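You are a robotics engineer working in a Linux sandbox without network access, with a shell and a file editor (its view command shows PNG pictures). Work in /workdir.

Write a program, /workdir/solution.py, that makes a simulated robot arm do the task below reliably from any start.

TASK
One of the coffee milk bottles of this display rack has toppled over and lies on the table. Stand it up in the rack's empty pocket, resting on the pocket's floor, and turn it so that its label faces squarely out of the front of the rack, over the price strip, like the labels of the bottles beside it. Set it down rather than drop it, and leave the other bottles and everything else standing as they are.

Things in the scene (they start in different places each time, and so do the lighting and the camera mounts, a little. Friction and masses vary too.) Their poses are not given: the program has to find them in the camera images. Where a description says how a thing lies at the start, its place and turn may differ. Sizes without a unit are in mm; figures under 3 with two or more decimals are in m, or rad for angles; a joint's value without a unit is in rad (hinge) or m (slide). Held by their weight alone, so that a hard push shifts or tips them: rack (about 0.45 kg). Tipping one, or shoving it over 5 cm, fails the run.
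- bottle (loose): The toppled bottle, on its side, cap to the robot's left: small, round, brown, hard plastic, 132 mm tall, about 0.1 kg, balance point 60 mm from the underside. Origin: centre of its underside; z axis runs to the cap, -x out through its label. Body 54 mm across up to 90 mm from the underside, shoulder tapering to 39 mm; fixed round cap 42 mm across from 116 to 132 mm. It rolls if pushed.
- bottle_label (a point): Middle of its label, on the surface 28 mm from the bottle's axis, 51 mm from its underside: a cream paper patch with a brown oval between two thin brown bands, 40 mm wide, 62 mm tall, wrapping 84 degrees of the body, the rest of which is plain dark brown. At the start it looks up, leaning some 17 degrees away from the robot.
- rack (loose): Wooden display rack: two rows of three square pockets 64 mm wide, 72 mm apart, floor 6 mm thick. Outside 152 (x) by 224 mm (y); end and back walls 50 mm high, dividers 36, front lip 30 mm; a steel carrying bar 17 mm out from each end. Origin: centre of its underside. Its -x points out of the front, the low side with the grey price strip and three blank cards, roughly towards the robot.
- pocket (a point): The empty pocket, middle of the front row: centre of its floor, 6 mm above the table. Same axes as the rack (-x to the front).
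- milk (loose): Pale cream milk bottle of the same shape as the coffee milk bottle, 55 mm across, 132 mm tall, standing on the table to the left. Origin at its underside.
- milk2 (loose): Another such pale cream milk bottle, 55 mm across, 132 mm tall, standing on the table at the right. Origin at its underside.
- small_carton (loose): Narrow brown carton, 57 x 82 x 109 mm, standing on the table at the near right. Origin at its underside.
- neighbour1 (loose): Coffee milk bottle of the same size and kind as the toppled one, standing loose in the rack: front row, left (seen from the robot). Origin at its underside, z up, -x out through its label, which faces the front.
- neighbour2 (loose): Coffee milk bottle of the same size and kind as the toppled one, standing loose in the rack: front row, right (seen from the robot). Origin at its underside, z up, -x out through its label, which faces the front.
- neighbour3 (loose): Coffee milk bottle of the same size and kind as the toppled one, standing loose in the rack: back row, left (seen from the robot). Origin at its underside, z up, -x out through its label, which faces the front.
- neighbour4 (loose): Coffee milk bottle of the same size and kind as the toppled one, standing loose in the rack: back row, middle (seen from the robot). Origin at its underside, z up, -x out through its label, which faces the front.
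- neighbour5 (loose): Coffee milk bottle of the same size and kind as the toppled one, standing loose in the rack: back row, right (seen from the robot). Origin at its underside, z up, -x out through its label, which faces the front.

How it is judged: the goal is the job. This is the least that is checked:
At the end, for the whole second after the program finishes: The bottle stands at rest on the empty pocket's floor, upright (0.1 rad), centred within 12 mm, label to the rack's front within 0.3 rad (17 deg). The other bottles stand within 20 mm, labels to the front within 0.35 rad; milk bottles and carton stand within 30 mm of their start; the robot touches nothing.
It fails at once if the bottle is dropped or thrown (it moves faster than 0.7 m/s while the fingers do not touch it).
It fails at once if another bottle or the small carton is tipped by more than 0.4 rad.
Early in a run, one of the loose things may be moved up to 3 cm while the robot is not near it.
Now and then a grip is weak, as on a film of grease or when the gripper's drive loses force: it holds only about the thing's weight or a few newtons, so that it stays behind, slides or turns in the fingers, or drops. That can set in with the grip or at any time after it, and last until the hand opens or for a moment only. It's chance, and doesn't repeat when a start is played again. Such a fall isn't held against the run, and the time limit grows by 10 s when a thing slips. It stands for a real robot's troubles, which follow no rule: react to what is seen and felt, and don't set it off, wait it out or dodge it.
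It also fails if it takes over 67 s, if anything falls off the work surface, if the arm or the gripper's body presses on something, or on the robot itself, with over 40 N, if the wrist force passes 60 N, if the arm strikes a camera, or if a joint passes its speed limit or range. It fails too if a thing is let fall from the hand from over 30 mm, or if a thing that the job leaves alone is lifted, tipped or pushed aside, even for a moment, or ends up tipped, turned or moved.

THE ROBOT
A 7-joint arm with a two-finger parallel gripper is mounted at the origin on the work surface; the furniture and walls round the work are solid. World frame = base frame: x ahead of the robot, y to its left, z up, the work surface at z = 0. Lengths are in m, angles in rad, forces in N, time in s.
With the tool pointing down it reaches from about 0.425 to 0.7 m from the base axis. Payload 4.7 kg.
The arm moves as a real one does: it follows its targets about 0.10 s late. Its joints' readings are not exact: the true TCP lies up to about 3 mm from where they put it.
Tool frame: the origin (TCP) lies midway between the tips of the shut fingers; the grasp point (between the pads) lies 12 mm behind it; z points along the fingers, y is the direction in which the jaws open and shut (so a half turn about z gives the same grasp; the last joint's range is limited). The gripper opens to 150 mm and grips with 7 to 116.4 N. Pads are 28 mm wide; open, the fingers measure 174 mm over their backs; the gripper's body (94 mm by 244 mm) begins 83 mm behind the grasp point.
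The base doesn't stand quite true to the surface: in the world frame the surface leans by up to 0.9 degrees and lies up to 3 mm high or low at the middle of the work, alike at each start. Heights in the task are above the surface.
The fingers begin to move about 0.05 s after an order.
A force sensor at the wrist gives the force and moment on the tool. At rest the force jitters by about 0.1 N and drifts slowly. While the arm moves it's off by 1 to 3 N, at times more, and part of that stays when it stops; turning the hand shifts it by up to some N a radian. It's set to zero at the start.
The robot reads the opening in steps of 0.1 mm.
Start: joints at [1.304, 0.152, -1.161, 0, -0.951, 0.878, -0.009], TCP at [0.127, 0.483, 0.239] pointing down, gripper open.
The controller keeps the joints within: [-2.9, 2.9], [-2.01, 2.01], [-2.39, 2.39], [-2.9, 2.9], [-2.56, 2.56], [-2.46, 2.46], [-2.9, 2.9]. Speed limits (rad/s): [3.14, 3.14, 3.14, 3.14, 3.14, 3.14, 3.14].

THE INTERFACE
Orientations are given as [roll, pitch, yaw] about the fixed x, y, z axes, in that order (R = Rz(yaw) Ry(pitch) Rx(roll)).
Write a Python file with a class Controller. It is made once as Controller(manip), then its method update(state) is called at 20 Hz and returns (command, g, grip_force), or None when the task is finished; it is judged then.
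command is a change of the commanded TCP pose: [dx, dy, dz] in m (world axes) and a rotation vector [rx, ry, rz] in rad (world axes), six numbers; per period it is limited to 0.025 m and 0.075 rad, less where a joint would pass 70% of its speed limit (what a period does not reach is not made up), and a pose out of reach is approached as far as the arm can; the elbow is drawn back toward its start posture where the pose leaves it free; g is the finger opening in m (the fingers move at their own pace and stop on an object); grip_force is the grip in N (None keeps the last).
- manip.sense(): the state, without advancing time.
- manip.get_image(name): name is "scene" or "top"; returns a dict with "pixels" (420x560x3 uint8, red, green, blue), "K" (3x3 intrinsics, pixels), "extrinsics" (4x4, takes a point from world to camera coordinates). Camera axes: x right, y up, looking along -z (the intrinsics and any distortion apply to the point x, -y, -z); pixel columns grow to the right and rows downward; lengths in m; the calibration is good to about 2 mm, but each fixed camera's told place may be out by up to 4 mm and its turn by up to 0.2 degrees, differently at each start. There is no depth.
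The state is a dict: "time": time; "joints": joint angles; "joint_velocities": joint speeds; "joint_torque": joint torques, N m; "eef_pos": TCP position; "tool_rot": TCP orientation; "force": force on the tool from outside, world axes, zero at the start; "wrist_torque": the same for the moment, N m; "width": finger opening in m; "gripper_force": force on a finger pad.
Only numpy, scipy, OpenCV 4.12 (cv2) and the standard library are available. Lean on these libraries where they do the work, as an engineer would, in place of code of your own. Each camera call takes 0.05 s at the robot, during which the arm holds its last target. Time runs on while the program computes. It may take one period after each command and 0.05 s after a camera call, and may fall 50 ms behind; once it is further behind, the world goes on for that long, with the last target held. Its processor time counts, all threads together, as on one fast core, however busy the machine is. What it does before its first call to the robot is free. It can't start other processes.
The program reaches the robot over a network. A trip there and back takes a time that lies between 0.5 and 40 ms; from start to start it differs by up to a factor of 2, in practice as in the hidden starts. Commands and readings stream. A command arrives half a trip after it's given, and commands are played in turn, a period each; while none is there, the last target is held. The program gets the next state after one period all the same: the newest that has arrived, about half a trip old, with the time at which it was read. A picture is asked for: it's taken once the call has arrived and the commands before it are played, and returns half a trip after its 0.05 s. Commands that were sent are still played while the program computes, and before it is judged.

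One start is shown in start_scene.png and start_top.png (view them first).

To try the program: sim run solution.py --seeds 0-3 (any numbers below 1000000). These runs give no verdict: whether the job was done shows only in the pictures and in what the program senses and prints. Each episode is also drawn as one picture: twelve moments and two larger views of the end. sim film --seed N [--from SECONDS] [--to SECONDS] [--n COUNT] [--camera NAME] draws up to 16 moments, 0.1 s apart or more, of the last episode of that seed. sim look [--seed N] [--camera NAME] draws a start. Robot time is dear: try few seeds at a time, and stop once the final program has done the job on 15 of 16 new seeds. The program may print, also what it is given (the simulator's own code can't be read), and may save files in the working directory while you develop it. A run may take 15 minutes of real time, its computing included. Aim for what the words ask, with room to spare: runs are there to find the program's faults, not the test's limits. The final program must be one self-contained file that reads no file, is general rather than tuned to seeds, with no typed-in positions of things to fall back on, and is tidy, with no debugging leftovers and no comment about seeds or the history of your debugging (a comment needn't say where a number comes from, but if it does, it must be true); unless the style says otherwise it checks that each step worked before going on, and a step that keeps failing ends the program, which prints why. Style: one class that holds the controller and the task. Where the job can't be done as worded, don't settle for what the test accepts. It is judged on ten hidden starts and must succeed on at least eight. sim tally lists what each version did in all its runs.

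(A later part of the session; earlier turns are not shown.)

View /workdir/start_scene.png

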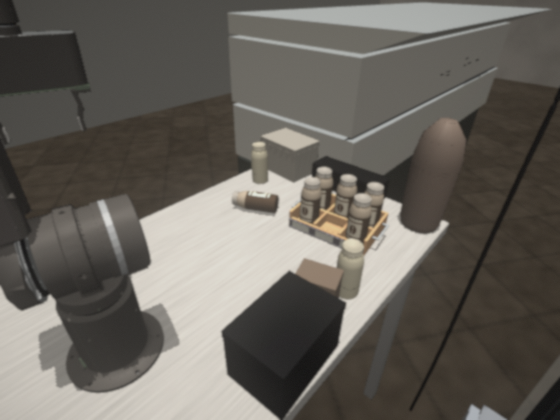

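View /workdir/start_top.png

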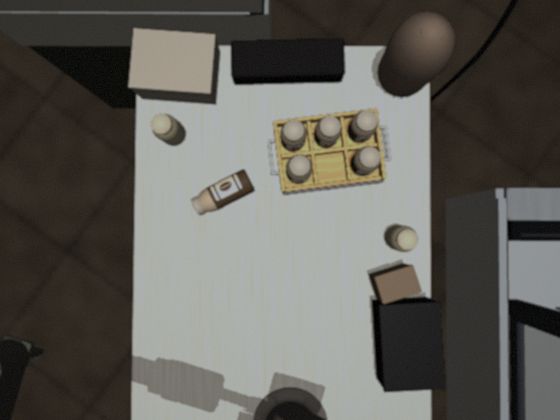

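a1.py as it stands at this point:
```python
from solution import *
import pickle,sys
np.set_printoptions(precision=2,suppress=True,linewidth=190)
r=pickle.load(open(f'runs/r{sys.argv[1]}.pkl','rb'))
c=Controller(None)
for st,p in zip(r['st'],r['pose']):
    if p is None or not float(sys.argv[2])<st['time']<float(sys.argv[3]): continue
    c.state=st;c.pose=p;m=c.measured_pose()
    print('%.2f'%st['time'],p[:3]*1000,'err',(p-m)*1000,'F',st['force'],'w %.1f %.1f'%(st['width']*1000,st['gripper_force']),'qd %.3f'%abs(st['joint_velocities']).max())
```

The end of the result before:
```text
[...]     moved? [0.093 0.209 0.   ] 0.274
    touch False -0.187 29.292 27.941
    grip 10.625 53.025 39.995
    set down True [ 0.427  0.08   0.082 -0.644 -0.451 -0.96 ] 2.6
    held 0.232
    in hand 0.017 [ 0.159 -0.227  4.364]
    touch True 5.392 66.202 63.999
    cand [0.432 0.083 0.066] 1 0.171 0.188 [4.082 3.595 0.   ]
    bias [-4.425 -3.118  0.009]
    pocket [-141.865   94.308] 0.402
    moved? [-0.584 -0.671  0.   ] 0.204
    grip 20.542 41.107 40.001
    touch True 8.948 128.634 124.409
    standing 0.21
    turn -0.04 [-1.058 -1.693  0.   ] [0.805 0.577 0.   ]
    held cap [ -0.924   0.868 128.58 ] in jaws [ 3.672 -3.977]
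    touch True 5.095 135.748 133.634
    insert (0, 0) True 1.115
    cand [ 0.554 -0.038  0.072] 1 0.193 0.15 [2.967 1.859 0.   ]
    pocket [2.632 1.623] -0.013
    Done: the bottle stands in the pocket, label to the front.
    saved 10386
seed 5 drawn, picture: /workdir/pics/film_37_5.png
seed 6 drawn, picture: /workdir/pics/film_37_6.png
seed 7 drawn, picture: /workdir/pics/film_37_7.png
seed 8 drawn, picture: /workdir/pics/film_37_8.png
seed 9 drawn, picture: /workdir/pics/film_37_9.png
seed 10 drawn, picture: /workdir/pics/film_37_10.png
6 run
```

```bash
cd /workdir; python3 a1.py 63326 28.5 40.5 | awk 'NR%2'; grep clutter o.txt | cut -c1-200 | awk 'NR<10'; sim film --seed 9 --from 28 --to 41 --n 16
```

```text
28.55 [453.58  82.6  129.01] err [-0.72 -0.57  0.31 -0.21  0.64 -1.41] F [-0.69 -0.62 -0.62] w 41.1 40.0 qd 0.006
28.65 [453.58  82.6  129.01] err [-0.74 -0.57  0.3  -0.21  0.65 -1.43] F [-0.55 -0.38 -0.38] w 41.1 40.0 qd 0.002
28.75 [453.58  82.6  129.01] err [-0.73 -0.58  0.33 -0.22  0.7  -1.42] F [-0.58 -0.34  1.76] w 41.1 40.0 qd 0.001
28.85 [453.58  82.6  129.54] err [-0.72 -0.58  0.87 -0.22  0.72 -1.44] F [-0.64 -0.3   1.83] w 41.1 40.0 qd 0.001
28.95 [453.58  82.6  131.54] err [-0.74 -0.57  2.87 -0.22  0.74 -1.43] F [-0.66 -0.4   1.96] w 41.1 40.0 qd 0.001
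29.05 [453.58  82.6  134.48] err [-0.63 -0.59  5.8  -0.22  0.43 13.07] F [-0.35 -0.02  1.82] w 41.1 40.0 qd 0.091
29.15 [453.58  82.6  136.48] err [ 1.4  -0.19  7.57  0.88 -5.74 54.24] F [-0.64 -0.94 -1.9 ] w 41.1 40.0 qd 0.418
29.25 [453.58  82.6  137.01] err [  2.9    0.07   6.7    1.72 -10.45 102.07] F [-1.21 -0.94 -0.98] w 41.1 40.0 qd 0.925
29.35 [453.58  82.6  137.01] err [  2.87   0.06   6.33   1.73 -10.58 121.15] F [-1.85 -1.17 -1.05] w 41.1 40.0 qd 1.226
29.45 [453.58  82.6  137.01] err [  2.94   0.06   6.33   1.76 -10.82 124.05] F [-0.4  -0.53 -0.09] w 41.1 40.0 qd 1.299
29.55 [453.58  82.6  137.01] err [  2.94   0.05   6.32   1.75 -10.81 120.02] F [-1.29 -1.07 -1.38] w 41.1 40.0 qd 1.313
29.65 [453.58  82.6  137.01] err [  2.94   0.05   6.31   1.75 -10.79  92.5 ] F [-0.98 -0.14 -0.55] w 41.1 40.0 qd 1.153
29.75 [453.58  82.6  137.01] err [  2.95   0.05   6.33   1.77 -10.84  44.64] F [-1.   -0.19  0.04] w 41.1 40.0 qd 0.628
29.85 [453.58  82.6  137.01] err [  2.95   0.03   6.33   1.74 -10.84   9.25] F [-0.53 -0.51 -1.27] w 41.1 40.0 qd 0.225
29.95 [453.58  82.6  137.01] err [  2.59  -0.02   5.54   1.62 -10.08  -1.55] F [-0.55  0.55 -1.18] w 41.1 40.0 qd 0.036
30.05 [453.58  82.6  137.01] err [ 1.51 -0.19  4.2   1.18 -7.53 -2.68] F [ 0.15  0.61 -1.5 ] w 41.1 40.0 qd 0.019
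30.15 [453.58  82.6  137.01] err [ 0.76 -0.32  2.7   0.73 -4.81 -2.7 ] F [-0.18 -0.32 -0.75] w 41.1 40.0 qd 0.018
30.25 [453.58  82.6  137.01] err [ 0.28 -0.41  1.67  0.39 -2.88 -2.72] F [ 0.13 -0.07 -0.89] w 41.1 40.0 qd 0.010
30.35 [453.58  82.6  136.11] err [ 0.05 -0.45  0.23  0.2  -1.85 -2.69] F [ 0.2  -0.31 -1.27] w 41.1 40.0 qd 0.006
30.45 [453.58  82.6  134.31] err [ 0.12 -0.44 -1.53  0.22 -2.   -2.69] F [-0.34 -0.37 -1.35] w 41.1 40.0 qd 0.002
30.55 [453.58  82.6  132.51] err [-0.3  -0.52 -3.37  0.01 -0.78 -2.26] F [-0.41 -0.82 -1.48] w 41.1 40.0 qd 0.032
30.65 [453.58  82.6  130.71] err [-1.82 -0.76 -5.13 -0.73  3.65 -1.97] F [ 0.55  0.2  -0.57] w 41.1 40.0 qd 0.063
30.75 [453.58  82.6  128.91] err [-1.75 -0.76 -4.73 -0.86  4.26 -1.79] F [ 0.26 -0.24 -1.21] w 41.1 40.0 qd 0.064
30.85 [453.58  82.6  127.11] err [-0.82 -0.61 -4.23 -0.59  2.67 -1.69] F [-0.18 -0.52 -0.62] w 41.1 40.0 qd 0.055
30.95 [453.58  82.6  125.31] err [-0.49 -0.55 -3.84 -0.5   2.21 -1.61] F [ 0.19 -0.34 -0.49] w 41.1 40.0 qd 0.045
31.05 [453.58  82.6  129.03] err [-1.47 -0.71  0.46 -0.89  4.46 -1.59] F [-0.97  0.12 11.42] w 41.1 40.0 qd 0.003
31.15 [453.58  82.6  129.03] err [-1.41 -0.72  0.46 -0.89  4.34 -1.6 ] F [-1.45 -0.21 11.53] w 41.1 40.0 qd 0.002
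31.43 [453.58  82.6  129.03] err [-1.42 -0.72  0.46 -0.88  4.37 -1.61] F [-1.47 -0.02 11.64] w 41.1 40.0 qd 0.002
31.53 [453.58  82.6  131.03] err [-1.28 -0.71  2.46 -0.82  3.93 -1.62] F [-1.1   0.1  11.31] w 41.1 40.0 qd 0.017
31.63 [453.58  82.6  135.03] err [-0.8  -0.64  6.38 -0.52  2.08 -1.63] F [0.13 0.53 3.51] w 41.1 40.0 qd 0.019
31.73 [453.58  82.6  138.36] err [ 0.46 -0.38  8.51  0.24 -2.08 -1.58] F [-0.89 -0.16 -2.65] w 41.1 40.0 qd 0.111
31.83 [453.58  82.6  139.03] err [ 1.85 -0.13  5.4   1.16 -7.37 -1.57] F [-1.62 -0.65 -0.63] w 41.1 40.0 qd 0.058
31.93 [453.58  82.6  139.43] err [ 0.85 -0.31  4.11  0.8  -5.35 -1.57] F [-0.04 -0.38 -1.11] w 41.1 40.0 qd 0.024
32.03 [453.58  82.6  143.03] err [ 0.72 -0.34  5.84  0.66 -4.57 -1.56] F [-0.01 -0.21 -2.32] w 41.1 40.0 qd 0.053
32.13 [453.58  82.6  151.43] err [ 0.56 -0.37  9.29  0.52 -3.75 -1.32] F [-0.02  0.52 -2.66] w 41.1 40.0 qd 0.136
32.23 [453.58  82.6  163.03] err [ 0.06 -0.46 11.4   0.23 -2.07 -1.35] F [-1.12 -0.76 -2.12] w 41.1 40.0 qd 0.222
32.33 [453.58  82.6  175.03] err [-0.58 -0.56 11.15 -0.13  0.09 -1.34] F [-1.09  0.39 -2.34] w 41.1 40.0 qd 0.251
32.43 [453.58  82.6  187.03] err [-0.74 -0.58 10.87 -0.24  0.78 -1.35] F [-0.29 -0.41 -0.75] w 41.1 40.0 qd 0.254
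32.53 [453.58  82.6  199.03] err [-0.63 -0.57 10.9  -0.21  0.53 -1.34] F [-1.91  1.   -1.41] w 41.1 40.0 qd 0.261
32.63 [453.58  82.6  211.03] err [-0.57 -0.55 10.96 -0.16  0.34 -1.35] F [-0.78  0.61 -1.57] w 41.1 40.0 qd 0.270
32.73 [453.58  82.6  223.03] err [-0.53 -0.56 11.01 -0.16  0.21 -1.34] F [-0.17 -1.19 -1.89] w 41.1 40.0 qd 0.278
32.83 [453.58  82.6  235.03] err [-0.48 -0.54 10.93 -0.17  0.32 -1.36] F [ 1.21 -0.22 -2.28] w 41.1 40.0 qd 0.288
32.93 [453.58  82.6  247.03] err [-0.49 -0.54 10.38 -0.37  1.49 -1.35] F [-0.52 -0.95 -2.25] w 41.1 40.0 qd 0.297
33.03 [453.58  82.6  259.03] err [-0.45 -0.54  9.43 -0.71  3.5  -1.37] F [ 0.98  1.38 -1.71] w 41.1 40.0 qd 0.304
33.13 [453.6   82.34 270.76] err [-0.39 -0.8   7.98 -1.12  5.91 -1.41] F [-0.17 -1.22 -1.28] w 41.1 40.0 qd 0.315
33.23 [453.79  79.41 279.83] err [-0.21 -3.72  5.51 -1.28  6.7  -2.18] F [ 0.32 -0.19 -0.77] w 41.1 40.0 qd 0.270
33.33 [454.31  71.83 284.23] err [  0.3  -10.2    2.21  -1.13   5.77  -8.79] F [-0.03 -0.17  0.12] w 41.1 40.0 qd 0.151
33.43 [455.06  60.65 285.03] err [  1.21 -16.87   0.03  -1.24   3.27 -16.98] F [-1.85  4.17 -0.39] w 41.1 40.0 qd 0.252
33.53 [455.88  48.68 285.03] err [  0.66 -13.74   0.09  -0.23   0.83  -8.34] F [-0.66 -0.62 -2.28] w 41.1 40.0 qd 0.330
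33.63 [456.69  36.71 285.03] err [ -0.09 -10.72   0.01  -0.12   0.48  -1.52] F [ 0.4  -0.09 -2.52] w 41.1 40.0 qd 0.325
33.73 [457.5   24.74 285.03] err [-0.28 -7.93  0.16  0.11 -0.33  4.41] F [ 0.41 -1.1  -0.1 ] w 41.1 40.0 qd 0.293
33.83 [458.31  12.76 285.03] err [-0.07 -8.96  0.2  -0.12 -0.5   2.17] F [-0.41  0.11  0.58] w 41.1 40.0 qd 0.248
33.93 [459.12   0.79 285.03] err [ 0.32 -9.73  0.11 -0.09 -0.31  0.39] F [ 0.55 -1.41  0.14] w 41.1 40.0 qd 0.247
34.03 [459.93 -11.18 285.03] err [  0.94 -10.37   0.26  -0.1   -0.59  -1.03] F [-0.28  0.95 -0.87] w 41.1 40.0 qd 0.250
34.13 [460.74 -23.15 285.03] err [  1.71 -10.84   1.46  -0.22  -3.3   -1.98] F [-0.33 -0.97 -0.98] w 41.1 40.0 qd 0.253
34.23 [461.55 -35.13 285.03] err [  1.49 -11.09   1.24  -0.26  -2.51  -2.51] F [-0.1  -1.17 -1.17] w 41.1 40.0 qd 0.255
34.33 [462.36 -47.1  285.03] err [  1.73 -11.26   1.11  -0.39  -3.35  -2.76] F [-0.26 -1.18 -1.69] w 41.1 40.0 qd 0.254
34.43 [463.17 -59.07 285.03] err [  1.06 -11.26   0.86  -0.3   -1.89  -2.86] F [-0.38 -0.58 -0.7 ] w 41.1 40.0 qd 0.254
34.53 [463.98 -71.04 285.03] err [  0.72 -11.23   0.71  -0.25  -1.17  -2.85] F [-0.31  0.34 -1.07] w 41.1 40.0 qd 0.251
34.63 [464.8  -83.02 285.03] err [  0.53 -11.2    0.64  -0.22  -0.78  -2.82] F [-0.35 -0.22 -0.71] w 41.1 40.0 qd 0.247
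34.73 [465.61 -94.99 285.03] err [  0.4  -11.17   0.6   -0.19  -0.5   -2.8 ] F [ 0.51 -0.42  0.09] w 41.1 40.0 qd 0.245
34.83 [ 466.42 -106.96  285.03] err [  0.32 -11.14   0.57  -0.16  -0.34  -2.77] F [-0.27 -1.   -1.09] w 41.1 40.0 qd 0.242
34.93 [ 467.23 -118.93  285.03] err [  0.28 -11.13   0.55  -0.14  -0.25  -2.74] F [-0.65 -0.3  -0.93] w 41.1 40.0 qd 0.240
35.03 [ 468.04 -130.91  285.03] err [  0.25 -11.12   0.54  -0.14  -0.17  -2.76] F [-0.85 -0.74 -2.16] w 41.1 40.0 qd 0.234
35.13 [ 468.85 -142.88  285.03] err [  0.24 -11.12   0.54  -0.14  -0.16  -2.73] F [-1.86 -0.79 -0.19] w 41.1 40.0 qd 0.232
35.23 [ 469.65 -154.65  284.82] err [  0.2  -10.91   0.33  -0.12  -0.11  -2.71] F [-0.12  0.07 -1.5 ] w 41.1 40.0 qd 0.226
35.33 [ 470.28 -163.99  282.18] err [ 0.02 -8.41 -1.83  0.13  0.48 -1.49] F [-0.32  0.52  0.02] w 41.1 40.0 qd 0.210
35.43 [ 470.6  -168.73  274.94] err [-0.27 -4.49 -6.21  0.18  0.56 -0.85] F [-0.29 -0.45 -1.92] w 41.1 40.0 qd 0.121
35.53 [ 470.67 -169.71  263.92] err [ -2.16  -0.58 -13.72   2.63   7.06  -0.57] F [-1.35 -1.18  2.11] w 41.1 40.0 qd 0.207
35.63 [ 470.67 -169.71  251.92] err [ -3.24   0.58 -11.77   2.04   5.73  -1.14] F [-0.97 -1.41 -2.01] w 41.1 40.0 qd 0.347
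35.73 [ 470.67 -169.71  239.92] err [-2.34  0.21 -9.63  0.01  0.31 -1.5 ] F [-0.96 -0.42 -0.88] w 41.1 40.0 qd 0.319
35.83 [ 470.67 -169.71  227.92] err [-1.92  0.04 -8.68 -0.71 -1.63 -1.55] F [-0.55  0.81 -1.01] w 41.1 40.0 qd 0.303
35.93 [ 470.67 -169.71  215.92] err [-1.52 -0.13 -9.18 -0.5  -1.   -1.58] F [-0.25  0.99 -1.29] w 41.1 40.0 qd 0.298
36.03 [ 470.67 -169.71  203.92] err [-1.09 -0.28 -9.57 -0.34 -0.6  -1.56] F [-1.05  0.24 -0.94] w 41.1 40.0 qd 0.286
36.13 [ 470.67 -169.71  191.99] err [-0.86 -0.34 -9.8  -0.17 -0.16 -1.54] F [-0.01  0.01 -0.78] w 41.1 40.0 qd 0.273
36.23 [ 470.67 -169.71  181.96] err [-0.58 -0.45 -8.38 -0.13 -0.04 -1.54] F [-0.39  0.06 -0.72] w 41.1 40.0 qd 0.242
36.33 [ 470.67 -169.71  176.4 ] err [-0.36 -0.53 -5.16  0.08  0.56 -1.52] F [-0.5   0.08 -2.26] w 41.1 40.0 qd 0.157
36.43 [ 470.67 -169.71  175.03] err [-0.42 -0.52 -2.01  0.42  1.49 -1.54] F [-0.19 -0.9  -1.76] w 41.1 40.0 qd 0.059
36.53 [ 470.67 -169.71  175.03] err [-0.71 -0.41 -0.96  0.82  2.54 -1.54] F [-0.49 -0.15 -1.19] w 41.1 40.0 qd 0.010
36.63 [ 470.67 -169.71  175.03] err [-0.88 -0.35 -0.94  0.99  3.01 -1.54] F [-0.34 -0.31 -1.2 ] w 41.1 40.0 qd 0.001
36.73 [ 470.67 -169.71  175.03] err [-0.85 -0.37 -0.9   0.95  2.93 -1.55] F [-0.3  -0.21 -1.17] w 41.1 40.0 qd 0.001
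36.83 [ 470.67 -169.71  175.03] err [-0.82 -0.37 -0.87  0.93  2.85 -1.54] F [-0.36 -0.24 -1.14] w 41.1 40.0 qd 0.002
36.93 [ 470.67 -169.71  175.03] err [-0.77 -0.37 -0.81  0.88  2.69 -1.52] F [-0.42 -0.12 -0.8 ] w 41.1 40.0 qd 0.007
37.03 [ 470.67 -169.71  175.03] err [-0.61 -0.43 -0.22  0.42  1.45 -1.51] F [-0.38 -0.15 -1.36] w 41.1 40.0 qd 0.012
37.13 [ 470.67 -169.71  174.13] err [-0.62 -0.43 -0.87  0.27  1.01 -1.52] F [-0.43 -0.16 -0.94] w 41.1 40.0 qd 0.007
37.23 [ 470.67 -169.71  172.33] err [-0.35 -0.54 -1.3  -0.1   0.08 -1.54] F [-0.64 -0.14 -1.06] w 41.1 40.0 qd 0.040
37.33 [ 470.67 -169.71  170.53] err [-0.4  -0.53 -1.11 -0.15 -0.07 -1.54] F [-0.03 -0.34 -0.8 ] w 41.1 40.0 qd 0.036
37.43 [ 470.67 -169.71  168.73] err [-0.42 -0.5  -1.07 -0.15 -0.09 -1.51] F [-0.32 -0.09 -0.83] w 41.1 40.0 qd 0.037
37.53 [ 470.67 -169.71  166.93] err [-0.42 -0.51 -1.06 -0.15 -0.11 -1.52] F [-0.24 -0.56 -1.75] w 41.1 40.0 qd 0.038
37.63 [ 470.67 -169.71  165.13] err [-0.46 -0.5  -1.09 -0.13 -0.02 -1.52] F [-0.16 -0.45 -1.8 ] w 41.1 40.0 qd 0.036
37.73 [ 470.67 -169.71  163.33] err [-0.44 -0.5  -1.09 -0.14 -0.05 -1.53] F [-0.43  0.45 -1.12] w 41.6 11.3 qd 0.034
37.83 [ 470.67 -169.71  161.53] err [-0.5  -0.5  -1.13 -0.1   0.1  -1.55] F [ 0.4  -0.38 -1.33] w 41.0 40.4 qd 0.041
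37.93 [ 470.67 -169.71  159.73] err [-0.45 -0.52 -1.08 -0.16 -0.06 -1.55] F [-0.56 -0.09 -1.1 ] w 40.7 40.0 qd 0.034
38.03 [ 470.67 -169.71  157.93] err [-0.48 -0.49 -1.1  -0.11  0.04 -1.52] F [-0.36 -0.55 -1.03] w 40.7 40.0 qd 0.035
38.13 [ 470.67 -169.71  156.13] err [-0.47 -0.48 -1.1  -0.1   0.02 -1.52] F [-0.5  -0.56 -1.21] w 40.7 40.0 qd 0.035
38.23 [ 470.67 -169.71  154.33] err [-0.48 -0.49 -1.11 -0.1   0.04 -1.51] F [-0.19  0.24 -1.15] w 40.7 40.0 qd 0.035
38.33 [ 470.67 -169.71  152.53] err [-0.47 -0.49 -1.1  -0.11  0.03 -1.51] F [-0.17 -0.24 -0.95] w 40.7 40.0 qd 0.035
38.43 [ 470.67 -169.71  150.73] err [-0.48 -0.49 -1.1  -0.1   0.03 -1.54] F [-0.34  0.01 -1.27] w 40.7 40.0 qd 0.035
38.53 [ 470.67 -169.71  148.93] err [-0.48 -0.49 -1.11 -0.1   0.05 -1.53] F [-0.3  -0.58 -1.03] w 40.7 40.0 qd 0.035
38.63 [ 470.67 -169.71  147.13] err [-0.48 -0.49 -1.11 -0.11  0.05 -1.51] F [ 0.   -0.43 -1.1 ] w 40.7 40.0 qd 0.036
38.73 [ 470.67 -169.71  145.33] err [-0.47 -0.49 -1.11 -0.1   0.03 -1.54] F [-0.39 -0.6  -1.3 ] w 40.7 40.0 qd 0.035
38.83 [ 470.67 -169.71  143.53] err [-0.48 -0.49 -1.11 -0.1   0.05 -1.53] F [ 0.13 -0.03 -0.88] w 40.7 40.0 qd 0.033
38.93 [ 470.67 -169.71  141.73] err [-0.37 -0.5  -1.29 -0.21 -0.37 -1.5 ] F [-0.8  -0.4   3.78] w 40.7 40.0 qd 0.027
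39.03 [ 470.67 -169.71  143.41] err [-0.27 -0.53  0.43 -0.24 -0.5  -1.28] F [-0.37 -0.43  5.15] w 40.7 40.0 qd 0.006
39.13 [ 470.67 -169.71  143.41] err [-0.25 -0.53  0.43 -0.28 -0.56 -1.27] F [-0.24 -0.2   4.87] w 40.7 40.0 qd 0.001
39.23 [ 470.67 -169.71  143.41] err [-0.05 -0.66  0.89 -0.57 -1.25 -1.32] F [-0.06 -0.62 -0.36] w 45.5 0.0 qd 0.020
39.33 [ 470.67 -169.71  143.41] err [ 0.16 -0.72  0.76 -0.78 -1.85 -1.3 ] F [-0.41 -0.55  0.58] w 54.6 0.0 qd 0.016
39.43 [ 470.67 -169.71  143.91] err [-0.1  -0.61  1.6  -0.57 -1.22 -1.26] F [-0.65 -0.24 -0.78] w 55.9 0.0 qd 0.009
39.53 [ 470.67 -169.71  148.41] err [-0.15 -0.59  6.06 -0.51 -1.08 -1.26] F [-0.93 -0.   -0.83] w 56.0 0.0 qd 0.009
39.63 [ 470.67 -169.71  158.91] err [ 0.92 -1.01 14.93 -1.96 -4.91 -1.27] F [-0.23 -1.32 -2.32] w 56.0 0.0 qd 0.158
39.73 [ 470.67 -169.71  173.25] err [  1.97  -1.41  18.95  -3.86 -10.05  -1.29] F [-1.08  0.89 -3.28] w 56.0 0.0 qd 0.292
39.83 [ 470.67 -169.71  185.41] err [ 0.17 -0.75 14.9  -1.93 -4.85 -1.33] F [-0.82 -0.33 -0.42] w 56.0 0.0 qd 0.315
39.93 [ 470.67 -169.71  191.91] err [-0.97 -0.31  7.78 -0.21 -0.26 -1.31] F [-0.17  0.55  1.12] w 56.0 0.0 qd 0.202
40.03 [ 470.67 -169.71  193.41] err [-0.91 -0.32  2.6   0.09  0.51 -1.31] F [-0.62 -0.01  0.99] w 56.0 0.0 qd 0.073
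40.13 [ 470.67 -169.71  193.41] err [-0.44 -0.5   1.19 -0.32 -0.58 -1.31] F [-0.5  -0.51  0.24] w 56.0 0.0 qd 0.012
40.23 [ 470.14 -167.03  193.48] err [-0.6   2.09  1.09 -8.42 -1.06  0.14] F [-0.38 -0.39 -0.83] w 56.0 0.0 qd 0.066
40.33 [ 468.16 -156.98  193.74] err [ -2.93  10.72  -2.14 -23.99   2.63   3.81] F [-0.83 -3.02  0.5 ] w 56.0 0.0 qd 0.301
40.43 [ 464.72 -139.57  194.19] err [ -8.53  18.71  -3.29 -40.17  14.36   5.19] F [ 1.04 -3.37  0.21] w 56.0 0.0 qd 0.663
    clutter [(2247, 397.0, 67.0), (1723, 294.0, 407.0), (1364, 399.0, 263.0), (619, 198.0, 127.0), (559, 389.0, 217.0)]
    clutter [(2247, 397.0, 67.0), (1723, 294.0, 407.0), (1364, 399.0, 263.0), (621, 199.0, 127.0), (563, 389.0, 217.0)]
    clutter [(2247, 397.0, 67.0), (1723, 294.0, 407.0), (1364, 399.0, 263.0), (621, 199.0, 127.0), (563, 389.0, 217.0)]
    clutter [(2247, 397.0, 67.0), (1723, 294.0, 407.0), (1364, 399.0, 263.0), (621, 199.0, 127.0), (563, 389.0, 217.0)]
    clutter [(2240, 402.0, 65.0), (1278, 288.0, 408.0), (679, 160.0, 114.0), (519, 403.0, 204.0)]
    clutter [(2240, 402.0, 65.0), (1278, 288.0, 408.0), (679, 160.0, 114.0), (519, 403.0, 204.0)]
    clutter [(2240, 402.0, 65.0), (1278, 288.0, 408.0), (679, 160.0, 114.0), (519, 403.0, 204.0)]
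    clutter [(2240, 402.0, 65.0), (1278, 288.0, 408.0), (679, 160.0, 114.0), (519, 403.0, 204.0)]
    clutter [(2240, 402.0, 65.0), (1278, 288.0, 408.0), (679, 160.0, 114.0), (519, 403.0, 204.0)]
picture: /workdir/pics/part_0_9.png
```

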